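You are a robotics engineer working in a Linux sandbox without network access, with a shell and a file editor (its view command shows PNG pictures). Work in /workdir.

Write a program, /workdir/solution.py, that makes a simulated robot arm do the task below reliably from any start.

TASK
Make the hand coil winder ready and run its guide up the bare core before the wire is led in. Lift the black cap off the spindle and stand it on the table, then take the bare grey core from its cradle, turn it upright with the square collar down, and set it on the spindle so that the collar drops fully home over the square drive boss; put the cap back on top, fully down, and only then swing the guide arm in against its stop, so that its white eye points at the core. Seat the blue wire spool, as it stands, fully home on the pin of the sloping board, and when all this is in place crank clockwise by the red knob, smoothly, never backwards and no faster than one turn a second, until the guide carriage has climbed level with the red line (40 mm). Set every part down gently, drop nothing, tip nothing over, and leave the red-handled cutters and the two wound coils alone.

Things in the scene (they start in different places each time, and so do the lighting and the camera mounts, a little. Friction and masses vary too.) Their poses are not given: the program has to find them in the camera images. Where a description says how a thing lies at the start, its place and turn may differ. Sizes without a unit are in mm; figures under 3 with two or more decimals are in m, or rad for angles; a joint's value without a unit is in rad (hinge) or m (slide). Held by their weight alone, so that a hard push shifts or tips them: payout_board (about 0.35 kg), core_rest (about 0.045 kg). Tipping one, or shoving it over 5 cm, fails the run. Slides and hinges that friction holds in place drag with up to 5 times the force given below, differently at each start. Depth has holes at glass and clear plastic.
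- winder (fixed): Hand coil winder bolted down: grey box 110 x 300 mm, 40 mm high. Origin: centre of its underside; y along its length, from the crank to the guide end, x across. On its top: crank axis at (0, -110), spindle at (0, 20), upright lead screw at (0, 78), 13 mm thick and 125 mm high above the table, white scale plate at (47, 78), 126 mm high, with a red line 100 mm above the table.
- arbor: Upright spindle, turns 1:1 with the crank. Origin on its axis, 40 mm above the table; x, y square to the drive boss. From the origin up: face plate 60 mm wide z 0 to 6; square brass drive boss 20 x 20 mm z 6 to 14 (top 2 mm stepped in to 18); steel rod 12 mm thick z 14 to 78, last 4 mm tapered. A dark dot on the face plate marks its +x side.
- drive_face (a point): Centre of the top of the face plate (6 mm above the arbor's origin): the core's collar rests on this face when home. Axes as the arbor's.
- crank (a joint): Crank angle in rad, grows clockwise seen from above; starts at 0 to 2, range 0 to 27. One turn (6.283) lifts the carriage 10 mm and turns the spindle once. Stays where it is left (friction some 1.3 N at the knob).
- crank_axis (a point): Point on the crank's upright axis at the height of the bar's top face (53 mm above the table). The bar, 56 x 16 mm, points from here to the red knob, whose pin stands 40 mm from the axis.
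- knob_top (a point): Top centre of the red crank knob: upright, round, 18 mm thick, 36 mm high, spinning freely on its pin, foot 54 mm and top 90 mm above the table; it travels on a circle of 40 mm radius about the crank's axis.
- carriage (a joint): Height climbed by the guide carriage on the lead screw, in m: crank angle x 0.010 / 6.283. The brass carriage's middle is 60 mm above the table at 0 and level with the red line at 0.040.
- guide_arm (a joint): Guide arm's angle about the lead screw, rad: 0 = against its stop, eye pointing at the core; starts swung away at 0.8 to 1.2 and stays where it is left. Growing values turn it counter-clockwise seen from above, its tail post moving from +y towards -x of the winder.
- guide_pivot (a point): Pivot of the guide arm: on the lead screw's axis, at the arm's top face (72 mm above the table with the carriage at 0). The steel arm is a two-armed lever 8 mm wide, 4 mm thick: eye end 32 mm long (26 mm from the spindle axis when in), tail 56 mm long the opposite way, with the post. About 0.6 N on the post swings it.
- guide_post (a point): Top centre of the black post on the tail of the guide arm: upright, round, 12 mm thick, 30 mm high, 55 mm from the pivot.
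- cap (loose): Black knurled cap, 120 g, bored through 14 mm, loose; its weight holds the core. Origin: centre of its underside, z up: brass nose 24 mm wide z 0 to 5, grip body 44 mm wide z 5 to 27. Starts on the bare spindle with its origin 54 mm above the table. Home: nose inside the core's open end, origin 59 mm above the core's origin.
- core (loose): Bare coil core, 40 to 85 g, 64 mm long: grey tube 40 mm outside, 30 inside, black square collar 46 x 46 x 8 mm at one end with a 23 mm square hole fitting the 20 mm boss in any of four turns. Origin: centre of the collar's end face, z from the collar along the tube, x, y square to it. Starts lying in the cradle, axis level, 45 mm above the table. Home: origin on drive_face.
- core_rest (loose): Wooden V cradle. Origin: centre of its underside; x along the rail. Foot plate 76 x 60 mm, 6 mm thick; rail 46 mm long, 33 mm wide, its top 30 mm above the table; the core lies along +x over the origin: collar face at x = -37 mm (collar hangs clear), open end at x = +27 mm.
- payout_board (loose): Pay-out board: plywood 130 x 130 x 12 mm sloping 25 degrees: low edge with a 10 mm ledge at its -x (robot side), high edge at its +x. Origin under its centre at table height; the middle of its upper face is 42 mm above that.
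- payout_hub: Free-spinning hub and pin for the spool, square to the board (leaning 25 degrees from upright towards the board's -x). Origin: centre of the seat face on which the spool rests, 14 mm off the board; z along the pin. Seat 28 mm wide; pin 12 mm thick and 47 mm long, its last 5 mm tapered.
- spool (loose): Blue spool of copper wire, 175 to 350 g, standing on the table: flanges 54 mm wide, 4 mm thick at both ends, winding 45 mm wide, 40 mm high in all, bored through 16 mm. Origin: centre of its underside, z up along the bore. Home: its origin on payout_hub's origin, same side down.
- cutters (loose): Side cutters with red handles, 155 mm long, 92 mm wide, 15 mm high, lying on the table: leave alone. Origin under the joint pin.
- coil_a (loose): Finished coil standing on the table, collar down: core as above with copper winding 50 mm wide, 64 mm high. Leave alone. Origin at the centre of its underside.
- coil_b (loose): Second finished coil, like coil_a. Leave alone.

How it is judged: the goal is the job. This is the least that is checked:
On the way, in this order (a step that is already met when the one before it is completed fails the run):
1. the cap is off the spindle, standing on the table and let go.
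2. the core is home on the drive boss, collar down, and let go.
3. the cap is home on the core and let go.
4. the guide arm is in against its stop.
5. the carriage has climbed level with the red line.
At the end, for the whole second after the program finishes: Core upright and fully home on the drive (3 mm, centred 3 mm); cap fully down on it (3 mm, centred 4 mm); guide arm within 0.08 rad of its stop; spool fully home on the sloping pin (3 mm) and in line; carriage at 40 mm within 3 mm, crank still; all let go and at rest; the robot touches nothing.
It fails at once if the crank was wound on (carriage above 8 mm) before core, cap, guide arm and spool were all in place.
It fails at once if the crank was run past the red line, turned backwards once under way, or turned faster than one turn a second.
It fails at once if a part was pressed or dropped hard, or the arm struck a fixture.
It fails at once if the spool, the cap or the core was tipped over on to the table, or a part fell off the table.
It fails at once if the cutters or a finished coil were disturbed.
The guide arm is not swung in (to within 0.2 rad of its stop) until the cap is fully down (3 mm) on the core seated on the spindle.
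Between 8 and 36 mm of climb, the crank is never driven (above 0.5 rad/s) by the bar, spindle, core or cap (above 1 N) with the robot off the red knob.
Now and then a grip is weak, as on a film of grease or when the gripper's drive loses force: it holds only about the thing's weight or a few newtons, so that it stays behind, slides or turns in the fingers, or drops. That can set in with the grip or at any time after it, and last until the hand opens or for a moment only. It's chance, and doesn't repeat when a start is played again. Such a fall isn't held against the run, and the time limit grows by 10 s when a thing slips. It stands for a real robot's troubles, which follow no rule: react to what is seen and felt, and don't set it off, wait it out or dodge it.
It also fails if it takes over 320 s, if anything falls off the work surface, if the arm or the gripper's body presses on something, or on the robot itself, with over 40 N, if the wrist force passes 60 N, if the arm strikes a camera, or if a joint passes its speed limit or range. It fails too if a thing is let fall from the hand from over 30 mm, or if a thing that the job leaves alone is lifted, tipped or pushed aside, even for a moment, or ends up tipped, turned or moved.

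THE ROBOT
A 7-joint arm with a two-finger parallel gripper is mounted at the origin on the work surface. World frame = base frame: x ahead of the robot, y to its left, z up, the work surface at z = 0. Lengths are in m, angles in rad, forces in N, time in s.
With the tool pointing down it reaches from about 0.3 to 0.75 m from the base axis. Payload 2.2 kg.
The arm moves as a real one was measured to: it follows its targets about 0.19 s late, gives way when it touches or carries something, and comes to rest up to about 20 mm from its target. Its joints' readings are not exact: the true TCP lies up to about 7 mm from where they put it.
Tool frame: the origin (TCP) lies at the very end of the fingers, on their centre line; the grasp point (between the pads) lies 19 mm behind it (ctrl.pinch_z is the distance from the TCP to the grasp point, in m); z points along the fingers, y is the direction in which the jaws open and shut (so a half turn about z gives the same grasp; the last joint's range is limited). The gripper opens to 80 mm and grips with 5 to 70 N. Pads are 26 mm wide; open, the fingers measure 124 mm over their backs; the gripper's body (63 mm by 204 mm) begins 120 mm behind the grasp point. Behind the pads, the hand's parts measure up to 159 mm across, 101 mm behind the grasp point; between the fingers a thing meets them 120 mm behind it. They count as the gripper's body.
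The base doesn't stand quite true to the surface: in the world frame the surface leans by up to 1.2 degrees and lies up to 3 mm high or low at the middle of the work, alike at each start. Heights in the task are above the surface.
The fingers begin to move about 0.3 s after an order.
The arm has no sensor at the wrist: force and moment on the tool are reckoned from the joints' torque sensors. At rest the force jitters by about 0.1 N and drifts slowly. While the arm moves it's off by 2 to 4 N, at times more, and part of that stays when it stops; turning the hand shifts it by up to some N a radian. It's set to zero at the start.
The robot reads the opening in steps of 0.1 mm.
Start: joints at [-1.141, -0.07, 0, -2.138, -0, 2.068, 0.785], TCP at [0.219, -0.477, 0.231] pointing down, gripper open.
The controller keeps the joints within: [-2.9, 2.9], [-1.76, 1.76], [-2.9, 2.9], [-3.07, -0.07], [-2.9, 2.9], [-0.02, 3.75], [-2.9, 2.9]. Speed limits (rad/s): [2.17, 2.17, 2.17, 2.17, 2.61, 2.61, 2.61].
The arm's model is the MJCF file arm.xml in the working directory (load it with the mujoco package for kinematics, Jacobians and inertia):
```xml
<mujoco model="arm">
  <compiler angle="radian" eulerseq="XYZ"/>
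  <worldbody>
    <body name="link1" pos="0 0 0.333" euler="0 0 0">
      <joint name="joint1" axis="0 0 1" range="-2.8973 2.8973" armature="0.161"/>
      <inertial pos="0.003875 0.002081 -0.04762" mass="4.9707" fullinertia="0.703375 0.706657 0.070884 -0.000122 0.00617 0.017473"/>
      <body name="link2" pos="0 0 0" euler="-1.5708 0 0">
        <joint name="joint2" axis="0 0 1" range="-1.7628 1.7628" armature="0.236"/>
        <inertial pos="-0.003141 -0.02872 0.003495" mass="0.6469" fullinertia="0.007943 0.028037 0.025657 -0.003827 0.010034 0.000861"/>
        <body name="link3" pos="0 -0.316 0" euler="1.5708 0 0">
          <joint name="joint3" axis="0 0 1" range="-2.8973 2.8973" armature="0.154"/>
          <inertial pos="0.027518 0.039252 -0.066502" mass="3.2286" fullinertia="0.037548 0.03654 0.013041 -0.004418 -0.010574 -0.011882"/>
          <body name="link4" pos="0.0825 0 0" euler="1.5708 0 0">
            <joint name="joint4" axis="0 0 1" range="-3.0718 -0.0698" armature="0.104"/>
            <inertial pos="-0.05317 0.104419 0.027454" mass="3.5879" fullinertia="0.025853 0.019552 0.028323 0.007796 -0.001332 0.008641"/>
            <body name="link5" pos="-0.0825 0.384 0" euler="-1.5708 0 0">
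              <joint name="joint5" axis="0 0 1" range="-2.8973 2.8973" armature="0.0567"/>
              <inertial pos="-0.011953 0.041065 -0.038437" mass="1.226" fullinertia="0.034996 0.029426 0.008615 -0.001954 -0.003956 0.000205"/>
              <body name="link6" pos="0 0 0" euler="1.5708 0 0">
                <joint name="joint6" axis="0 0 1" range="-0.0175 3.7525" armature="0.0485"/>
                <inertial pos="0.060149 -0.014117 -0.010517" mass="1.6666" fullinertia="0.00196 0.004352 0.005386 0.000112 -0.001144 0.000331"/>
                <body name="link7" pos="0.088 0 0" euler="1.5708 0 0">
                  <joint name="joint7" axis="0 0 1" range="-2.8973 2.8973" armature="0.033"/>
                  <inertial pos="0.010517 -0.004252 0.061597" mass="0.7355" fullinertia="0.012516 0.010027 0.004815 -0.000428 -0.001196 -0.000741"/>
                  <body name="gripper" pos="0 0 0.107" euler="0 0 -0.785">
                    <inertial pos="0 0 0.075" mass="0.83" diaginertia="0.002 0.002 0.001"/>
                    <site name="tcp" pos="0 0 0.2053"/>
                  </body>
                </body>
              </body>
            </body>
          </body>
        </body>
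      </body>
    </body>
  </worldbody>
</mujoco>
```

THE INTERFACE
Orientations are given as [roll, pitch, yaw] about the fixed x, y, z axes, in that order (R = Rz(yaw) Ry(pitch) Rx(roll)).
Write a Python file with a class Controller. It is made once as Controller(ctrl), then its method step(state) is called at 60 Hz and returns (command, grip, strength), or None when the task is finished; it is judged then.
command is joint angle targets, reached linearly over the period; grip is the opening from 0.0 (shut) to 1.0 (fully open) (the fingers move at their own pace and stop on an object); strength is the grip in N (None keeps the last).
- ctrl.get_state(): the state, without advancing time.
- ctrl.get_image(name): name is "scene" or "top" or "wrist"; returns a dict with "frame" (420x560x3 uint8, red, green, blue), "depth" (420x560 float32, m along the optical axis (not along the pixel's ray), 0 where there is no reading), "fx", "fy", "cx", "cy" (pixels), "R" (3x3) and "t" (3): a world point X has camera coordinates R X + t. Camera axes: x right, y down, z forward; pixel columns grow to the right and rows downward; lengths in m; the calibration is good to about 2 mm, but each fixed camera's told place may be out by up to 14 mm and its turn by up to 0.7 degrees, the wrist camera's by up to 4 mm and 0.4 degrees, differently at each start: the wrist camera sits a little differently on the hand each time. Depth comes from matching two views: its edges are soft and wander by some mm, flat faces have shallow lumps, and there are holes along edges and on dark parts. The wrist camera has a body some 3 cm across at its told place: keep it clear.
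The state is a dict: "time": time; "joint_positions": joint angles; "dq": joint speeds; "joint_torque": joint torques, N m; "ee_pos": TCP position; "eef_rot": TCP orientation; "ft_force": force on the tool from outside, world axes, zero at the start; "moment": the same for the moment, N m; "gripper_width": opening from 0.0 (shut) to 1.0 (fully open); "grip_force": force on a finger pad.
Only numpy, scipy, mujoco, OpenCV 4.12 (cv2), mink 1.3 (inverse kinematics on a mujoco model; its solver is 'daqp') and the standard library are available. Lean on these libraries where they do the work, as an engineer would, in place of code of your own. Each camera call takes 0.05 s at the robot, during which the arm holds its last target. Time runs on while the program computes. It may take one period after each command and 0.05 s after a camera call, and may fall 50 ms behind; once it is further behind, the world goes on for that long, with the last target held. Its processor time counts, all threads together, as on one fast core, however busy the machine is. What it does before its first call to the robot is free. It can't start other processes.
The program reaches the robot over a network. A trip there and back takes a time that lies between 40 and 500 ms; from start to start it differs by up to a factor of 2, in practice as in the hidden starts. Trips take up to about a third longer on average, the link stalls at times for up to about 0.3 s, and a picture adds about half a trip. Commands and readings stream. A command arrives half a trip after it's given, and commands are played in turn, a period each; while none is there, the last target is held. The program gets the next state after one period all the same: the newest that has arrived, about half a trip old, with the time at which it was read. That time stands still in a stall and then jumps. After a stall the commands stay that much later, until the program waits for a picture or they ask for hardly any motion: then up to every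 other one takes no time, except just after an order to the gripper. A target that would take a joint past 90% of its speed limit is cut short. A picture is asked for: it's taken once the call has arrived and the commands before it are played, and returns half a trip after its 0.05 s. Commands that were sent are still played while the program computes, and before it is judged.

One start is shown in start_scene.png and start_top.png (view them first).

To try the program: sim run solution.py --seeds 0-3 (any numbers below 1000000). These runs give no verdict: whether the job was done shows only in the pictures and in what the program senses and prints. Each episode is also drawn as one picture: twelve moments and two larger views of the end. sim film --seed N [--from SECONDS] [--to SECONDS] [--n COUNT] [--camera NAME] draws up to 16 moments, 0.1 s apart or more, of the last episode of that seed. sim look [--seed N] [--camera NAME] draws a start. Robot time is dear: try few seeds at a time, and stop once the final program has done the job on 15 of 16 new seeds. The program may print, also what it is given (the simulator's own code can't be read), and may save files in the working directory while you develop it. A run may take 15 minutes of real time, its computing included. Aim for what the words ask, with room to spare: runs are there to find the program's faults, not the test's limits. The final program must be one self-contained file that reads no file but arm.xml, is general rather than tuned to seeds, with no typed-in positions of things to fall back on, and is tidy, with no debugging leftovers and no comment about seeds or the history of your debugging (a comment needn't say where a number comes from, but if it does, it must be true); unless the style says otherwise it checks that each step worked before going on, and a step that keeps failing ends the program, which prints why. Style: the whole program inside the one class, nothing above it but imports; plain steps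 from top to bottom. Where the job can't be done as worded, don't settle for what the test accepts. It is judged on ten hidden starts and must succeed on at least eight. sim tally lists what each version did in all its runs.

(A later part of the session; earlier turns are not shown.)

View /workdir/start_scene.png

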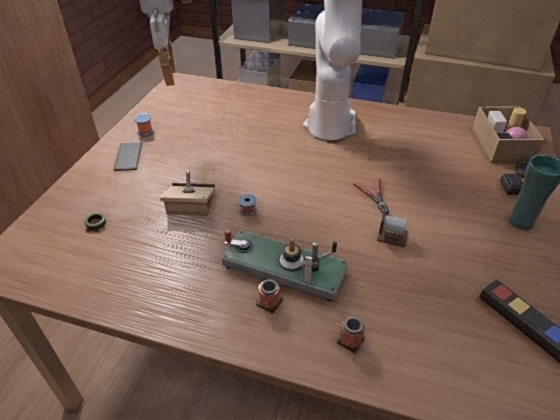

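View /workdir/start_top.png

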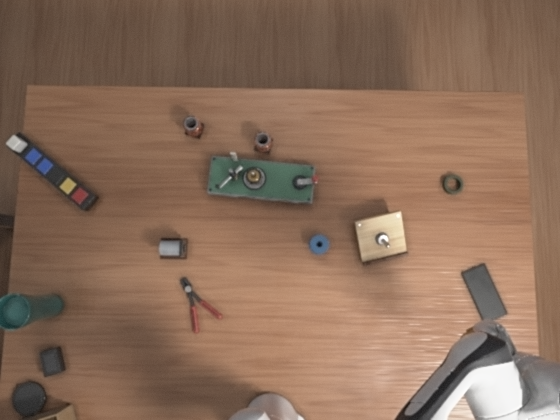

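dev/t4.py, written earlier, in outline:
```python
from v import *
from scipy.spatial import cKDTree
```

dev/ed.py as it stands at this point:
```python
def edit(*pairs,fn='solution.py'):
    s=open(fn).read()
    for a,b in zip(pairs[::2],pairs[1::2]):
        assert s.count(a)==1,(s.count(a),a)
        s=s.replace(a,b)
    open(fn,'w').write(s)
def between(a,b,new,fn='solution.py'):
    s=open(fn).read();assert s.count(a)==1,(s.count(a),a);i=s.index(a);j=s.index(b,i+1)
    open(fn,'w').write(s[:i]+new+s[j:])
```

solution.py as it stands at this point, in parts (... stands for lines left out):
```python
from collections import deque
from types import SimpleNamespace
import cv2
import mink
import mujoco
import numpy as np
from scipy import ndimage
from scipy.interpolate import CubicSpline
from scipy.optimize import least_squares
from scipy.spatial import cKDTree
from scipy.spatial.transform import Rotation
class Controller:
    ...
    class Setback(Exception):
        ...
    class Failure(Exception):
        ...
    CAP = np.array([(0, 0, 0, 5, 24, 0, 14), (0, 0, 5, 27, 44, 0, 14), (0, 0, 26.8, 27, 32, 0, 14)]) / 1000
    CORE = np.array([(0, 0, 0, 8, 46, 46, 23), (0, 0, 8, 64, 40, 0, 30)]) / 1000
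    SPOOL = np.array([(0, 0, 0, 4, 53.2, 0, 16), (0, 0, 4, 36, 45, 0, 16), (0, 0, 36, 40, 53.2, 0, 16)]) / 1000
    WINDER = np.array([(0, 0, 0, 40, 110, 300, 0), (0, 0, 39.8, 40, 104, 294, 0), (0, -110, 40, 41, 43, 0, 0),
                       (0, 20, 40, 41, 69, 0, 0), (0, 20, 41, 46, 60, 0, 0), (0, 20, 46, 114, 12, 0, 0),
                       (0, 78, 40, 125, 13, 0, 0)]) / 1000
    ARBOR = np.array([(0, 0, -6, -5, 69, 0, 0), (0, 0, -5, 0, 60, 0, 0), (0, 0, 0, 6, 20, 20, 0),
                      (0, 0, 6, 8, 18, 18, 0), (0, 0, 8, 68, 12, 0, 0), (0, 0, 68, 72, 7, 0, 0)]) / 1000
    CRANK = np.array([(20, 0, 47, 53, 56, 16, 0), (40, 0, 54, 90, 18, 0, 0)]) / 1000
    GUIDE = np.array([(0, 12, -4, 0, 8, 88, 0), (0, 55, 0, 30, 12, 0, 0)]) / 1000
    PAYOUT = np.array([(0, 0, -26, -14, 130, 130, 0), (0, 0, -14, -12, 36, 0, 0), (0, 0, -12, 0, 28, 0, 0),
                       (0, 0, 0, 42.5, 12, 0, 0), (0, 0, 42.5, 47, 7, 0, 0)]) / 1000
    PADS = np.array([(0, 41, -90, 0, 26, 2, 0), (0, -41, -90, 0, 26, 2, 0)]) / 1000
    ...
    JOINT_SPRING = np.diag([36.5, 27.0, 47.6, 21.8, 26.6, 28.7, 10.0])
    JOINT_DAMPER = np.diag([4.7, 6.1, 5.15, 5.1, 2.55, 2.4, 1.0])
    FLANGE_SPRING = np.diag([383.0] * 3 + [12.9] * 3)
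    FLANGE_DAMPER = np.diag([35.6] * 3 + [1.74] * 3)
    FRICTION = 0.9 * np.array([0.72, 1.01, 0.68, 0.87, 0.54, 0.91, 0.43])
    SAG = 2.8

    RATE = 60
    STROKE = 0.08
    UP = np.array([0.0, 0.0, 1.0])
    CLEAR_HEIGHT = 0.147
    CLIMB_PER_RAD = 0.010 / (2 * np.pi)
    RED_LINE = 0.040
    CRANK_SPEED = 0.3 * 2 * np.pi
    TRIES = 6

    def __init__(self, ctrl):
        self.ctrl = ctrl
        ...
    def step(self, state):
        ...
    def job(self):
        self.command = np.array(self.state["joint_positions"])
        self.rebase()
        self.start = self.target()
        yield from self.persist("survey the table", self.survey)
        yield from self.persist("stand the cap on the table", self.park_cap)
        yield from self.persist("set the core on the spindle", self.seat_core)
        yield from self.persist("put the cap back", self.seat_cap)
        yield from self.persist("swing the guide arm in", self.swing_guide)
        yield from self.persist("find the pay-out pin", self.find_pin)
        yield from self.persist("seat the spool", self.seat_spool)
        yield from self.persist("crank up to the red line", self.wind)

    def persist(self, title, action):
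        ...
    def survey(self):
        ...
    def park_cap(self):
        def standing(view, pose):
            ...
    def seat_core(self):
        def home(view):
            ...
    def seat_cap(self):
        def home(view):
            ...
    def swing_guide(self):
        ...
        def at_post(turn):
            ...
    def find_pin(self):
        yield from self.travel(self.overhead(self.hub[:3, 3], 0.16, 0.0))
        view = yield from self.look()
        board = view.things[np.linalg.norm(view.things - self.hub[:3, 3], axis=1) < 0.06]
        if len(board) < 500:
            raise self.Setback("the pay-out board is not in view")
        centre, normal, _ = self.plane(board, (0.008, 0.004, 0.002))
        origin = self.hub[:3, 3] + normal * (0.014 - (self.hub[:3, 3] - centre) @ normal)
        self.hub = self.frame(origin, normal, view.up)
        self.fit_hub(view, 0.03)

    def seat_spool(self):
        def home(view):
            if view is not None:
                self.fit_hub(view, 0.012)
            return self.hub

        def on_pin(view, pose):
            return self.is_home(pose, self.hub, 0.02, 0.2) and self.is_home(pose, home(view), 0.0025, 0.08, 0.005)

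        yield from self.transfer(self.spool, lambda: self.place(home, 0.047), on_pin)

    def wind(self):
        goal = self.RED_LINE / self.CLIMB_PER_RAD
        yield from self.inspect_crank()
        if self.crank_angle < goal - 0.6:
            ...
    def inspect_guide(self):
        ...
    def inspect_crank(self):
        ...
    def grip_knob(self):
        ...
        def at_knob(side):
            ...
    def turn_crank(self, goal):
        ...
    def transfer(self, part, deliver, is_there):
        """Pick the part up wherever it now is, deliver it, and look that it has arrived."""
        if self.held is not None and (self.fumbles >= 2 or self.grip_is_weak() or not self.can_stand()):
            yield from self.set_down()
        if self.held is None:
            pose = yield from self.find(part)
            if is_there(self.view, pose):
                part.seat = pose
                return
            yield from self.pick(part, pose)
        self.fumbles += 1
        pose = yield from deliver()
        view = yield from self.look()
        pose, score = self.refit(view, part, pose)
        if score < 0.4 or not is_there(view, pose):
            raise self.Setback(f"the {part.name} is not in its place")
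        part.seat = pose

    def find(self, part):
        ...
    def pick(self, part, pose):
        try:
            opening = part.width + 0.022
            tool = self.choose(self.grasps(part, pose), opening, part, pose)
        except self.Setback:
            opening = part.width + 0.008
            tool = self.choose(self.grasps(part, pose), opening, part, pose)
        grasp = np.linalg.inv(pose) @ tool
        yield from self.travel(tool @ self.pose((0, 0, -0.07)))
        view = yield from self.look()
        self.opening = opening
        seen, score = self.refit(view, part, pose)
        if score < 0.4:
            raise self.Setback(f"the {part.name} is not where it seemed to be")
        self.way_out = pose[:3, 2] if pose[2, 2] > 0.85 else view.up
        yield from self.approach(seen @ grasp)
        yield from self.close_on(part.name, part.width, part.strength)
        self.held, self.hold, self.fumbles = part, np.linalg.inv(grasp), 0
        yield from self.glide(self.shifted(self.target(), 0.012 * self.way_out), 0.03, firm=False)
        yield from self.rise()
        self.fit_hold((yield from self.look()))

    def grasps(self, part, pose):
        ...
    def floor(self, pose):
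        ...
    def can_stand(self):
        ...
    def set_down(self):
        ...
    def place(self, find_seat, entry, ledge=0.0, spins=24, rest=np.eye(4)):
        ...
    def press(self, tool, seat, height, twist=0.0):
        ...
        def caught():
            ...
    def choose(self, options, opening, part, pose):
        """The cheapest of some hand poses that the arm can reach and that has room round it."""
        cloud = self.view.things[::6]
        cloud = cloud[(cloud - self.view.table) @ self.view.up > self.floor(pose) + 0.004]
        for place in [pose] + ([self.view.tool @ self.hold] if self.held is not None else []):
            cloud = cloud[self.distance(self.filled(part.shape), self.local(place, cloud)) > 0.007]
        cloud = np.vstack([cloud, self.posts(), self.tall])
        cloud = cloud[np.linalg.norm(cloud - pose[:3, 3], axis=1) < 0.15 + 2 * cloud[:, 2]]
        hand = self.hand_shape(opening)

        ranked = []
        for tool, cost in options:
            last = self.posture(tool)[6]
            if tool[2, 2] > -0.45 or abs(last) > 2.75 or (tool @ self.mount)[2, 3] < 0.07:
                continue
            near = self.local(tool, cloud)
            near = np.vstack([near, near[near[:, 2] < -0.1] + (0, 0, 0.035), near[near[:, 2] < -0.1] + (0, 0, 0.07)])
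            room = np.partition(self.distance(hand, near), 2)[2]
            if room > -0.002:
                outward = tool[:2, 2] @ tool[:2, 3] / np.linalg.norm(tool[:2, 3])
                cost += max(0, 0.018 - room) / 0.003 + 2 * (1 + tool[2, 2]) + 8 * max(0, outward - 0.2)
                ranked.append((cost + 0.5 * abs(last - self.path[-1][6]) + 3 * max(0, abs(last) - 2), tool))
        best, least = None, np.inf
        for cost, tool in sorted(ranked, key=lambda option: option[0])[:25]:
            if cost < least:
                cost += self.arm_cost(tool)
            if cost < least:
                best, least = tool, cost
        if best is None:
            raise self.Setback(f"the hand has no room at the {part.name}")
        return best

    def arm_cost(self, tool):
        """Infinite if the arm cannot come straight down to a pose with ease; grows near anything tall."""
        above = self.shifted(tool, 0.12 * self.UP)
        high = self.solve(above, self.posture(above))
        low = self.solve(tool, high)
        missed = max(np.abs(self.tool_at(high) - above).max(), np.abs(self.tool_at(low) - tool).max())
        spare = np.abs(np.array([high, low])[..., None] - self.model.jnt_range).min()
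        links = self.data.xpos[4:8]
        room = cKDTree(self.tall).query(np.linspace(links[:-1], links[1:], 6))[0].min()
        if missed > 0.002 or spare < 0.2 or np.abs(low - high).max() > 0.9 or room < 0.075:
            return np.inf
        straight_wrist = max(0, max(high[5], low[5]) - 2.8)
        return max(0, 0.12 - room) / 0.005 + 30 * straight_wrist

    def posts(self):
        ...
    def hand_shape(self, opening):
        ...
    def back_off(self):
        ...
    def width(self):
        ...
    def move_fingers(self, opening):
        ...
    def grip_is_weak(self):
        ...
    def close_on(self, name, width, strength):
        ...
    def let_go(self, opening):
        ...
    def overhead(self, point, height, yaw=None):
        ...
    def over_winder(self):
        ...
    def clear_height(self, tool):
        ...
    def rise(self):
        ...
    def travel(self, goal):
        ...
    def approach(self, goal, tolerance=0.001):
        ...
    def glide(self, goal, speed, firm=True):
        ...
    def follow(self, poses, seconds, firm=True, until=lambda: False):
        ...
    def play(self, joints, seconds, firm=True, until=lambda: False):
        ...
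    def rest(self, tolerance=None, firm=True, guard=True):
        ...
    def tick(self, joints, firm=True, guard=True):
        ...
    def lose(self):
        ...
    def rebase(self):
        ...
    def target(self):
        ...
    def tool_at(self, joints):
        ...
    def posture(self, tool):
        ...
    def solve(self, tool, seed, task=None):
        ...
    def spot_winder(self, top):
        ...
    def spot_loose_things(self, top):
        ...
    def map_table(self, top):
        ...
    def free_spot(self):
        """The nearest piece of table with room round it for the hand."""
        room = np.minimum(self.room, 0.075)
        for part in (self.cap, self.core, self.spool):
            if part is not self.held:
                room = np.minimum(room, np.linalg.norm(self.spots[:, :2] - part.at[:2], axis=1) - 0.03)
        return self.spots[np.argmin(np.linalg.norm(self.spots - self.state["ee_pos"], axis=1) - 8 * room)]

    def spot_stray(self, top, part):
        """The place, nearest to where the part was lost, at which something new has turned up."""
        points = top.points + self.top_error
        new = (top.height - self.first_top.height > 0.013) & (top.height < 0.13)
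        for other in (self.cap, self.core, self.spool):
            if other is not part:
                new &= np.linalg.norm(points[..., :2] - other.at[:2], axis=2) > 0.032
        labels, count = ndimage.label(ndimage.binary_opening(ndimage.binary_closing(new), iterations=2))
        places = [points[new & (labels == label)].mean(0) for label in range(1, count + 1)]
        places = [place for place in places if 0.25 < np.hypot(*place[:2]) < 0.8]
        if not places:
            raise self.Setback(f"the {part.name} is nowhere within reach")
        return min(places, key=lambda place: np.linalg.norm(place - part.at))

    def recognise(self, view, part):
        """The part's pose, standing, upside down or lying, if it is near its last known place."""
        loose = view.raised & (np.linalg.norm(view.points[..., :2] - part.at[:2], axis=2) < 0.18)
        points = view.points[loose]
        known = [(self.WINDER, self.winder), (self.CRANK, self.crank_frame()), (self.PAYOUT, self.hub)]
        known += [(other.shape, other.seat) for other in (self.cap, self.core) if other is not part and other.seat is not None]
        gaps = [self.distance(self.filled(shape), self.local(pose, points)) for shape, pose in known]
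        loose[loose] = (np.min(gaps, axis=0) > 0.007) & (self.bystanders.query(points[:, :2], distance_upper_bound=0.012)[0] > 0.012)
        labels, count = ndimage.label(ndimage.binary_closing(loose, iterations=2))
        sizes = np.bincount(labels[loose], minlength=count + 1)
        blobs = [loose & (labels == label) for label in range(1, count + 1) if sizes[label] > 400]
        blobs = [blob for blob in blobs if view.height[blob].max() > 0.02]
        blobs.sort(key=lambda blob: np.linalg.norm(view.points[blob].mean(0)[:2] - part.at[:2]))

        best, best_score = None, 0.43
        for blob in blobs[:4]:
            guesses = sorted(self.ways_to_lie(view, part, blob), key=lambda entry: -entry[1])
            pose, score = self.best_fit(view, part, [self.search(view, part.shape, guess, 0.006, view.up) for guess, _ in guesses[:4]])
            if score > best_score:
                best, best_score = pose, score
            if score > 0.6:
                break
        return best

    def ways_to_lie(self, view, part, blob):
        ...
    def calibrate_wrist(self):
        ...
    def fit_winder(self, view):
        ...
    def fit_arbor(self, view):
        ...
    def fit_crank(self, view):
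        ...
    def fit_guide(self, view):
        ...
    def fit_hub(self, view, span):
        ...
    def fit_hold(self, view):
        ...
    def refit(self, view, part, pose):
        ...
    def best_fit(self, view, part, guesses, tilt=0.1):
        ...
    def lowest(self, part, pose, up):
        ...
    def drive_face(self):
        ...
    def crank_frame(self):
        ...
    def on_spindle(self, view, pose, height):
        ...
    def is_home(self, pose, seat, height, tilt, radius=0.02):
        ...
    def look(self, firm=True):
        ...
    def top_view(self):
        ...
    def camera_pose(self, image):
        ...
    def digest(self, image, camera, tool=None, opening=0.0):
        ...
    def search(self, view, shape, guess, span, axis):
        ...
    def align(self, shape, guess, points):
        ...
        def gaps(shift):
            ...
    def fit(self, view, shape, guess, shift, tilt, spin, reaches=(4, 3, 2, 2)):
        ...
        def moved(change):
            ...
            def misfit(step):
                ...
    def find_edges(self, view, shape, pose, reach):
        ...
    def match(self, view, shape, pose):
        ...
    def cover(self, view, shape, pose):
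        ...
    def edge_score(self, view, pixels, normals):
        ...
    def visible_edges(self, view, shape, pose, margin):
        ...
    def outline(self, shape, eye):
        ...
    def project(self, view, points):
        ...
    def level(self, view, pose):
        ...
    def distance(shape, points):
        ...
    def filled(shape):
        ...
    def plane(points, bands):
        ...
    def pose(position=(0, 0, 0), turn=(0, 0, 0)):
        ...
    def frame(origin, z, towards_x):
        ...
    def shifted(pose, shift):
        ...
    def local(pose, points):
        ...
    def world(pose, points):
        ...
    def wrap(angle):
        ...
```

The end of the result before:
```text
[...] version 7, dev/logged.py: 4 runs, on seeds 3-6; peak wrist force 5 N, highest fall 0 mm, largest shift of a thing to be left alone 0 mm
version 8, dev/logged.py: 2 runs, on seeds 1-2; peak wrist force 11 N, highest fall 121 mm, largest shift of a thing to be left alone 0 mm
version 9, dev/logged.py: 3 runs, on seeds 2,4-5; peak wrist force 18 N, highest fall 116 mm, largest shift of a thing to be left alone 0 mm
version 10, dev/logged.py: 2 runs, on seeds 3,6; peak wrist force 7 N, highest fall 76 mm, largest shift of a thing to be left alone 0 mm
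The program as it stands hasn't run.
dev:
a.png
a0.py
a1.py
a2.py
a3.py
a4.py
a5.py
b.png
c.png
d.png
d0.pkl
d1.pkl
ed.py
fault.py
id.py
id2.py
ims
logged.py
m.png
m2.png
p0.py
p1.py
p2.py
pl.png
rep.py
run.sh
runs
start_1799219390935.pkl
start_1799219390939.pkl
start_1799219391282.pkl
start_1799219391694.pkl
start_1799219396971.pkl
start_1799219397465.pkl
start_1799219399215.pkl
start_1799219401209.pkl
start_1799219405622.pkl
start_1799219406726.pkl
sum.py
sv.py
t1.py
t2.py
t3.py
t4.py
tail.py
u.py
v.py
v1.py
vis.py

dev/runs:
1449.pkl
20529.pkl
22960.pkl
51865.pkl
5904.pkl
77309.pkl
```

```bash
cd /workdir/dev && cat v.py | head -70; cat > t5.py <<'E'
from t4 import *
for k in (22960,77309,5904,1449,20529,51865):
    L,c,view,F=setup(k)
    for f in F:
        if f[5]=='recognise' and nm(c,f[1])=='CAP' and f[4]>.6 and f[3][2,3]<.02 and f[3][2,2]>.9:
            i=f[0];w=c.view=view(i);c.state=L['ims'][i][2];c.rebase();T=f[3];p=c.cap
            cloud=w.things[::6];cloud=cloud[(cloud-w.table)@w.up>.004];cloud=cloud[c.distance(c.filled(p.shape),c.local(T,cloud))>.007]
            n=cloud[np.linalg.norm(cloud[:,:2]-T[:2,3],axis=1)<.06]
            print(k,i,T[:3,3].round(3),len(n),(n-T[:3,3]).round(3)[:8].tolist())
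            tool=c.choose(c.grasps(p,T),p.width+.022,p,T);print('  lean',round(np.arccos(-tool[:3,2]@T[:3,2]),2),c.posture(tool)[6],c.path[-1][6])
            hand=c.hand_shape(p.width+.022)
            al=np.vstack([cloud,c.posts(),c.tall])
            for tool,cost in list(c.grasps(p,T))[:24:2]:
                near=c.local(tool,al);d=c.distance(hand,near);j=np.argsort(d)[2];print('    ',round(c.posture(tool)[6],2),round(d[j],3),near[j].round(3),al[j].round(3),'post/tall' if j>=len(cloud) else '')
            break
E
python t5.py
```

```text
from t2 import *
def load(k):
    L=pickle.load(open(f'dev/runs/{k}.pkl','rb'));c=Controller(Fake(None));c.mount,c.told_mount=L['mount']
    L['ims']=[(n,pickle.load(open(im,'rb')) if isinstance(im,str) else im,a,b) for n,im,a,b in L['ims']]
    def view(i):
        n,im,st,_=L['ims'][i];im=dict(im,depth=(im['depth']/2e4).astype('f4'))
        if n!='wrist':return c.digest(dict(im,depth=cv2.medianBlur(im['depth'],3)),c.camera_pose(im))
        tool=c.camera_pose(im)@np.linalg.inv(c.told_mount);return c.digest(im,tool@c.mount,tool,st['gripper_width']*.08)
    return L,c,view
NAMES='CAP CORE SPOOL WINDER ARBOR CRANK GUIDE PAYOUT PADS'.split()
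def nm(c,sh):return next((n for n in NAMES if getattr(c,n).shape==sh.shape and np.allclose(getattr(c,n),sh)),'?')
def fits(L,c):
    best={}
    for f in L['fits']:
        k=(f[0],nm(c,f[1]),f[5])
        if k not in best or f[4]>best[k][4] or f[5] !='recognise':best[k]=f
    return best
if __name__=='__main__':
    L,c,view=load(sys.argv[1]);mode=sys.argv[2];t0,t1=map(float,sys.argv[3:5]) if len(sys.argv)>3 else (0,999)
    if 'f' in mode or 't' in mode:
        o=[]
        for (i,n,fn),f in fits(L,c).items():
            t=L['ims'][i][2]['time']
            if not t0<=t<=t1 or n=='PADS':continue
            T=f[3];H=np.linalg.inv(f[7])@T;G=np.linalg.inv(f[2])@T
            print(f'{i:2d} {t:5.1f} {n:6s} {fn:10s} sc {f[4]:.2f}',np.round(T[:3,3]*1e3,1),np.round(T[:3,2],3),f'yaw {np.arctan2(T[1,0],T[0,0]):.3f}',('hand',np.round(H[:3,3]*1e3,1),np.round(H[:3,2],3)) if fn=='fit_hold' else '')
            if 'f' in mode and n!='WINDER':o.append(tile(c,view(i),f[1],T,280,f'{i} {t:.0f}s {n} {fn} {f[4]:.2f}'))
        if o:sheet(o,n=6)
    if 'i' in mode:
        o=[]
        for i,(n,im,st,_) in enumerate(L['ims']):
            if t0<=st['time']<=t1:
                a=im['frame'][...,::-1].copy();cv2.putText(a,f"{i} {st['time']:.1f}",(3,20),0,.7,(0,255,255),2);o.append(a)
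        sheet([cv2.resize(a,(420,315),interpolation=cv2.INTER_AREA) for a in o] if len(o)>9 else o,'dev/m2.png',4 if len(o)>9 else 3)
    log=[l for l in L['log'] if t0<=l[0]['time']<=t1];t=np.array([l[0]['time'] for l in log]);g=lambda k:np.array([l[0][k] for l in log])
    if 'p' in mode:
        P=np.array([c.tool_at(l[2])[:3,3] for l in log]);E=g('ee_pos');err=np.zeros_like(P)
        for k in range(len(P)):
            w=E[k]-P[max(0,k-45):k+1];err[k]=w[np.argmin((w*w).sum(1))]
        plot([('z',t,1e3*np.c_[P[:,2],E[:,2]]),('err',t,(1e3*err).clip(-8,8)),('F',t,g('ft_force')),('grip',t,np.c_[g('gripper_width')*80,g('grip_force'),[l[3]*80 for l in log]]),('trim',t,[l[5] for l in log]),('q',t,g('joint_positions'))],'dev/pl.png')
    if 's' in mode:
        last=None
        for l in log:
            n='/'.join(x for x in l[7].split('/') if x not in('tick','play','follow'))
            if n!=last:print(f"{l[0]['time']:.1f}",n,np.round(l[0]['ee_pos']*1e3,1));last=n
Traceback (most recent call last):
  File "/workdir/dev/t5.py", line 1, in <module>
    from t4 import *
  File "/workdir/dev/t4.py", line 1, in <module>
    from v import *
  File "/workdir/dev/v.py", line 1, in <module>
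    from t2 import *
  File "/workdir/dev/t2.py", line 3, in <module>
    from solution import Controller
ModuleNotFoundError: No module named 'solution'
```

```bash
cd /workdir && head -5 dev/t2.py; PYTHONPATH=. python dev/t5.py
```

```text
from u import *
import sys,glob,time;sys.path.insert(0,'.')
from solution import Controller
class Fake:
    pinch_z=.0189
Traceback (most recent call last):
  File "/workdir/dev/t5.py", line 1, in <module>
    from t4 import *
  File "/workdir/dev/t4.py", line 1, in <module>
    from v import *
  File "/workdir/dev/v.py", line 1, in <module>
    from t2 import *
  File "/workdir/dev/t2.py", line 1, in <module>
    from u import *
  File "/workdir/dev/u.py", line 1, in <module>
    import pickle,numpy as np,cv2
ModuleNotFoundError: No module named 'cv2'
```

```bash
cd /workdir && python dev/t5.py
```

```text
22960 15 [0.543 0.064 0.001] 28 [[0.022, -0.039, 0.175], [0.021, -0.04, 0.177], [0.02, -0.043, 0.172], [0.02, -0.042, 0.187], [0.015, -0.054, 0.166], [0.015, -0.055, 0.166], [0.022, -0.039, 0.209], [0.014, -0.056, 0.167]]
  lean 0.25 1.8280082016672186 -0.31737035646217365
     -1.69 0.001 [-0.045 -0.023 -0.222] [0.564 0.024 0.231] 
     -2.21 -0.012 [-0.019 -0.058 -0.166] [0.557 0.007 0.174] 
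     -2.73 -0.026 [ 0.001 -0.052 -0.165] [0.563 0.02  0.173] 
     3.02 -0.006 [ 0.025 -0.045 -0.199] [0.563 0.022 0.207] 
     2.5 -0.001 [ 0.058 -0.021 -0.204] [0.557 0.008 0.213] 
     1.98 0.001 [ 0.051 -0.003 -0.222] [0.564 0.024 0.231] 
     1.45 0.001 [ 0.045  0.023 -0.222] [0.564 0.024 0.231] 
     0.93 -0.012 [ 0.019  0.058 -0.166] [0.557 0.007 0.174] 
     0.41 -0.026 [-0.001  0.052 -0.165] [0.563 0.02  0.173] 
     -0.12 -0.006 [-0.025  0.045 -0.199] [0.563 0.022 0.207] 
     -0.64 0.001 [-0.042  0.028 -0.222] [0.564 0.024 0.231] 
     -1.16 0.001 [-0.051  0.003 -0.222] [0.564 0.024 0.231] 
77309 14 [0.509 0.025 0.001] 10 [[0.016, -0.049, 0.169], [0.019, -0.042, 0.191], [0.016, -0.048, 0.178], [0.017, -0.046, 0.184], [0.017, -0.047, 0.184], [0.015, -0.05, 0.177], [0.019, -0.042, 0.204], [0.021, -0.039, 0.218]]
  lean 0.25 0.24599526735885568 -0.3608212170947941
     -1.13 0.007 [-0.049  0.001 -0.198] [ 0.528 -0.017  0.205] 
     -1.66 0.007 [-0.043 -0.023 -0.198] [ 0.528 -0.017  0.205] 
     -2.18 -0.008 [-0.023 -0.048 -0.171] [ 0.525 -0.023  0.179] 
     -2.71 -0.027 [ 0.003 -0.052 -0.178] [ 0.526 -0.021  0.185] 
     3.05 -0.004 [ 0.028 -0.043 -0.177] [ 0.526 -0.021  0.185] 
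     2.53 0.0 [ 0.048 -0.023 -0.171] [ 0.525 -0.023  0.179] 
     2.01 0.004 [ 0.049 -0.001 -0.198] [ 0.528 -0.017  0.205] 
     1.48 0.007 [ 0.043  0.023 -0.198] [ 0.528 -0.017  0.205] 
     0.96 -0.008 [ 0.023  0.048 -0.171] [ 0.525 -0.023  0.179] 
     0.44 -0.027 [-0.003  0.052 -0.178] [ 0.526 -0.021  0.185] 
     -0.09 -0.004 [-0.028  0.043 -0.177] [ 0.526 -0.021  0.185] 
     -0.61 0.007 [-0.042  0.025 -0.198] [ 0.528 -0.017  0.205] 
5904 19 [ 0.514  0.028 -0.002] 5 [[0.033, -0.018, 0.22], [0.033, -0.02, 0.218], [0.033, -0.02, 0.22], [0.033, -0.021, 0.219], [0.033, -0.019, 0.224]]
  lean 0.25 -0.5530853467492243 -0.655600656039593
     -1.74 -0.004 [-0.046  0.001 -0.213] [0.547 0.009 0.218] 
     -2.26 -0.004 [-0.04  -0.022 -0.213] [0.547 0.009 0.218] 
     -2.79 -0.004 [-0.023 -0.039 -0.213] [0.547 0.009 0.218] 
     2.97 -0.004 [-0.001 -0.046 -0.213] [0.547 0.009 0.218] 
     2.45 -0.004 [ 0.022 -0.04  -0.213] [0.547 0.009 0.218] 
     1.93 -0.004 [ 0.039 -0.023 -0.213] [0.547 0.009 0.218] 
     1.4 -0.004 [ 0.046 -0.001 -0.213] [0.547 0.009 0.218] 
     0.88 -0.004 [ 0.04   0.022 -0.213] [0.547 0.009 0.218] 
     0.36 -0.004 [ 0.023  0.039 -0.213] [0.547 0.009 0.218] 
     -0.17 -0.004 [ 0.001  0.046 -0.213] [0.547 0.009 0.218] 
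     -0.69 -0.004 [-0.022  0.04  -0.213] [0.547 0.009 0.218] 
     -1.21 -0.004 [-0.039  0.023 -0.213] [0.547 0.009 0.218] 
1449 15 [ 0.497  0.052 -0.   ] 6 [[0.036, 0.003, 0.187], [0.038, -0.003, 0.171], [0.039, -0.007, 0.167], [0.039, -0.009, 0.168], [0.039, -0.01, 0.167], [0.039, -0.01, 0.17]]
  lean 0.25 -1.2138515004475696 -0.9352568383627928
     -1.87 0.011 [-0.042  0.007 -0.16 ] [0.536 0.045 0.167] 
     -2.39 0.009 [-0.04  -0.016 -0.161] [0.536 0.043 0.168] 
     -2.91 -0.005 [-0.027 -0.034 -0.161] [0.536 0.043 0.168] 
     2.85 -0.021 [-0.007 -0.042 -0.16 ] [0.536 0.045 0.167] 
     2.32 -0.017 [ 0.015 -0.04  -0.16 ] [0.536 0.045 0.167] 
     1.8 0.001 [ 0.033 -0.028 -0.16 ] [0.536 0.045 0.167] 
     1.27 0.007 [ 0.043 -0.006 -0.161] [0.536 0.043 0.168] 
     0.75 0.009 [ 0.04   0.016 -0.161] [0.536 0.043 0.168] 
     0.23 -0.005 [ 0.027  0.034 -0.161] [0.536 0.043 0.168] 
     -0.3 -0.021 [ 0.007  0.042 -0.16 ] [0.536 0.045 0.167] 
     -0.82 -0.017 [-0.015  0.04  -0.16 ] [0.536 0.045 0.167] 
     -1.34 0.001 [-0.033  0.028 -0.16 ] [0.536 0.045 0.167] 
20529 22 [ 0.484  0.079 -0.003] 2 [[0.038, -0.007, 0.182], [0.038, -0.009, 0.18]]
  lean 0.0 -2.003347091952647 -0.8790309122093042
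     -1.74 0.035 [-0.048  0.087 -0.027] [0.563 0.138 0.032] 
     -2.27 0.029 [ 0.041 -0.086 -0.033] [ 0.449 -0.01   0.037] 
     -2.79 0.02 [-0.031 -0.073 -0.026] [0.55  0.037 0.031] 
     2.97 0.014 [-0.026 -0.067 -0.024] [0.554 0.074 0.029] 
     2.45 0.005 [-0.013 -0.077 -0.078] [0.557 0.099 0.082] 
     1.92 0.005 [ 0.025 -0.078 -0.089] [0.559 0.104 0.093] 
     1.4 0.035 [ 0.048 -0.087 -0.027] [0.563 0.138 0.032] 
     0.88 0.029 [-0.041  0.086 -0.033] [ 0.449 -0.01   0.037] 
     0.35 0.02 [ 0.031  0.073 -0.026] [0.55  0.037 0.031] 
     -0.17 0.014 [ 0.026  0.067 -0.024] [0.554 0.074 0.029] 
     -0.69 0.005 [ 0.013  0.077 -0.078] [0.557 0.099 0.082] 
     -1.22 0.005 [-0.025  0.078 -0.089] [0.559 0.104 0.093] 
51865 30 [ 0.507  0.024 -0.003] 252 [[0.049, 0.033, 0.026], [0.049, 0.034, 0.035], [0.049, 0.03, 0.03], [0.049, 0.031, 0.035], [0.048, 0.028, 0.03], [0.051, 0.031, 0.037], [0.048, 0.026, 0.024], [0.05, 0.029, 0.037]]
  lean 0.25 -1.7335577087951948 -0.9246181357997765
     -2.18 -0.018 [-0.013  0.034 -0.17 ] [0.523 0.056 0.173] 
     -2.7 -0.009 [-0.03   0.027 -0.222] [0.522 0.061 0.225] 
     3.06 -0.009 [-0.04   0.009 -0.222] [0.522 0.061 0.225] 
     2.54 -0.009 [-0.039 -0.012 -0.222] [0.522 0.061 0.225] 
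     2.01 -0.012 [-0.016 -0.027 -0.193] [0.524 0.05  0.196] 
     1.49 -0.028 [-0.004 -0.035 -0.172] [0.523 0.054 0.176] 
     0.97 -0.018 [ 0.013 -0.034 -0.17 ] [0.523 0.056 0.173] 
     0.44 -0.009 [ 0.03  -0.027 -0.222] [0.522 0.061 0.225] 
     -0.08 -0.009 [ 0.04  -0.009 -0.222] [0.522 0.061 0.225] 
     -0.6 -0.009 [ 0.039  0.012 -0.222] [0.522 0.061 0.225] 
     -1.13 -0.012 [ 0.016  0.027 -0.193] [0.524 0.05  0.196] 
     -1.65 -0.028 [ 0.004  0.035 -0.172] [0.523 0.054 0.176]
```

```bash
cd /workdir && cp solution.py dev/v2.py && cat > dev/e1.py <<'E'
import sys;sys.path.insert(0,'dev')
from ed import *
edit('''        cloud = cloud[(cloud - self.view.table) @ self.view.up > self.floor(pose) + 0.004]
''','''        height = (cloud - self.view.table) @ self.view.up
        cloud = cloud[(height > self.floor(pose) + 0.004) & (height < self.WORK_HEIGHT)]
''',
'''    CLEAR_HEIGHT = 0.147
''','''    WORK_HEIGHT = 0.135
    CLEAR_HEIGHT = 0.147
''',
'''        loose = view.raised & (np.linalg.norm(view.points[..., :2] - part.at[:2], axis=2) < 0.18)
''','''        loose = view.raised & (view.height < self.WORK_HEIGHT) & (np.linalg.norm(view.points[..., :2] - part.at[:2], axis=2) < 0.22)
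''',
'''        yield from self.persist("find the pay-out pin", self.find_pin)
''','',
'''        yield from self.transfer(self.spool, lambda''','''        if self.held is None:
            yield from self.find_pin()
        yield from self.transfer(self.spool, lambda''',
'''        board = view.things[np.linalg.norm(view.things - self.hub[:3, 3], axis=1) < 0.06]
''','''        x, y, z = self.local(self.hub, view.things).T
        board = view.things[(np.hypot(x, y) < 0.058) & (abs(z + 0.014) < 0.022)]
''',
'''max(high[5], low[5]) - 2.8)''','''max(high[5], low[5]) - 2.9)''',
'''        grasp = np.linalg.inv(pose) @ tool
''','''        if part is self.spool and pose[2, 2] < 0.7:
            print("The spool has fallen over and its ends look alike: it may go on the pin upside down.")
        grasp = np.linalg.inv(pose) @ tool
''')
between('    def spot_stray(','    def recognise(','''    def spot_stray(self, top, part):
        """The middle of the broadest thing within reach that was not there at the start."""
        points = top.points + self.top_error
        new = (top.height - self.first_top.height > 0.013) & (top.height < self.WORK_HEIGHT)
        new &= abs(np.hypot(points[..., 0], points[..., 1]) - 0.525) < 0.275
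        for other in (self.cap, self.core, self.spool):
            if other is not part:
                new &= np.linalg.norm(points[..., :2] - other.at[:2], axis=2) > 0.036
        breadth = ndimage.distance_transform_edt(ndimage.binary_closing(new, iterations=2)) * new
        if breadth.max() < 3:
            raise self.Setback(f"the {part.name} is nowhere within reach")
        return points[np.unravel_index(breadth.argmax(), breadth.shape)]

''')
E
python dev/e1.py; cat > dev/t6.py <<'E'
from t4 import *
o=[]
for k in (22960,77309,5904,1449,20529,51865):
    L,c,view,F=setup(k)
    for i,(n,im,st,_) in enumerate(L['ims']):
        if n=='top' and i>1:
            ph=L['log'][min(_,len(L['log'])-1)][7];print(k,i,round(st['time']),ph)
            p=c.spool if 'spool' in ph else c.core if 'core' in ph else c.cap
            for q in (c.cap,c.core,c.spool):
                g=[f for f in F if f[0]<i and f[5]=='transfer' and nm(c,f[1]).lower()==q.name]
                if g:q.at=g[-1][3][:3,3]
            top=view(i)
            try:P=c.spot_stray(top,p)
            except c.Setback as e:print(e);continue
            print('  ',p.name,P.round(3));u=c.project(top,(P-c.top_error)[None])[0][0]
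            a=im['frame'][...,::-1].copy();cv2.circle(a,tuple(int(x) for x in u),22,(0,0,255),2);o.append(a)
sheet(o,'dev/m2.png',3)
E
python dev/t6.py; python dev/t5.py | grep lean
```

```text
22960 29 136 seat_spool/transfer/find/travel/play/tick
   spool [ 0.227 -0.256  0.051]
22960 31 142 seat_spool/transfer/find/travel/play/tick
   spool [ 0.227 -0.256  0.053]
22960 33 147 back_off/rest/tick
   cap [ 0.227 -0.256  0.053]
22960 35 153 seat_spool/transfer/find/travel/play/tick
   spool [ 0.227 -0.256  0.051]
22960 37 158 seat_spool/transfer/find/travel/play/tick
   spool [ 0.222 -0.258  0.055]
22960 39 164 back_off/rest/tick
   cap [ 0.22  -0.261  0.054]
22960 41 169 seat_spool/transfer/find/travel/play/tick
   spool [ 0.225 -0.256  0.055]
22960 43 175 seat_spool/transfer/find/travel/play/tick
   spool [ 0.227 -0.256  0.054]
22960 45 181 back_off/rest/tick
   cap [ 0.227 -0.256  0.05 ]
22960 47 186 seat_spool/transfer/find/travel/play/tick
   spool [ 0.224 -0.259  0.052]
22960 49 192 seat_spool/transfer/find/travel/play/tick
   spool [ 0.225 -0.258  0.054]
22960 51 197 back_off/rest/tick
   cap [ 0.229 -0.254  0.051]
22960 53 203 seat_spool/transfer/find/travel/play/tick
   spool [ 0.23  -0.255  0.055]
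22960 55 209 seat_spool/transfer/find/travel/play/tick
   spool [ 0.225 -0.258  0.055]
22960 57 214 seat_spool/transfer/find/rest/tick
   spool [ 0.227 -0.258  0.053]
77309 19 74 seat_cap/transfer/find/travel/play/tick
   cap [ 0.501 -0.062  0.014]
20529 13 50 seat_core/transfer/find/travel/play/tick
   core [ 0.454 -0.112  0.043]
51865 14 51 back_off/rest/tick
   cap [0.465 0.104 0.037]
51865 16 59 seat_core/transfer/find/travel/play/tick
   core [0.474 0.112 0.038]
51865 45 192 seat_spool/transfer/find/travel/play/tick
   spool [ 0.363 -0.323  0.045]
51865 47 196 seat_spool/transfer/find/travel/play/tick
   spool [ 0.358 -0.319  0.047]
51865 49 200 back_off/rest/tick
   cap [ 0.36  -0.32   0.047]
51865 51 205 seat_spool/transfer/find/travel/play/tick
   spool [ 0.36  -0.319  0.05 ]
51865 53 209 seat_spool/transfer/find/travel/play/tick
   spool [ 0.36  -0.319  0.047]
51865 55 213 back_off/rest/tick
   cap [ 0.36  -0.318  0.052]
51865 57 218 seat_spool/transfer/find/travel/play/tick
   spool [ 0.36  -0.322  0.05 ]
51865 59 222 seat_spool/transfer/find/travel/play/tick
   spool [ 0.358 -0.319  0.05 ]
51865 61 227 back_off/rest/tick
   cap [ 0.363 -0.322  0.048]
51865 63 231 seat_spool/transfer/find/travel/play/tick
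   spool [ 0.36  -0.322  0.048]
51865 65 235 seat_spool/transfer/find/travel/play/tick
   spool [ 0.363 -0.32   0.046]
51865 67 240 back_off/rest/tick
   cap [ 0.355 -0.319  0.049]
51865 69 244 seat_spool/transfer/find/travel/play/tick
   spool [ 0.36  -0.319  0.049]
51865 71 248 seat_spool/transfer/find/travel/play/tick
   spool [ 0.366 -0.322  0.048]
51865 73 253 seat_spool/transfer/find/rest/tick
   spool [ 0.36  -0.316  0.05 ]
  lean 0.0 -0.6402513287134703 -0.31737035646217365
  lean 0.0 -0.3493596316316543 -0.3608212170947941
  lean nan -0.6906286627405089 -0.655600656039593
  lean 0.0 -1.6050745075788098 -0.9352568383627928
  lean 0.0 -1.4797483163543474 -0.8790309122093042
  lean 0.0 0.9659284271057622 -0.9246181357997765
/workdir/dev/t5.py:10: RuntimeWarning: invalid value encountered in arccos
  tool=c.choose(c.grasps(p,T),p.width+.022,p,T);print('  lean',round(np.arccos(-tool[:3,2]@T[:3,2]),2),c.posture(tool)[6],c.path[-1][6])
```

View /workdir/dev/m2.png

```text
read_image /workdir/dev/m2.png failed: ret.returncode=1, ret.stderr=b'convert: the picture is 1680x5040 pixels; each side may be at most 4096\n'
```

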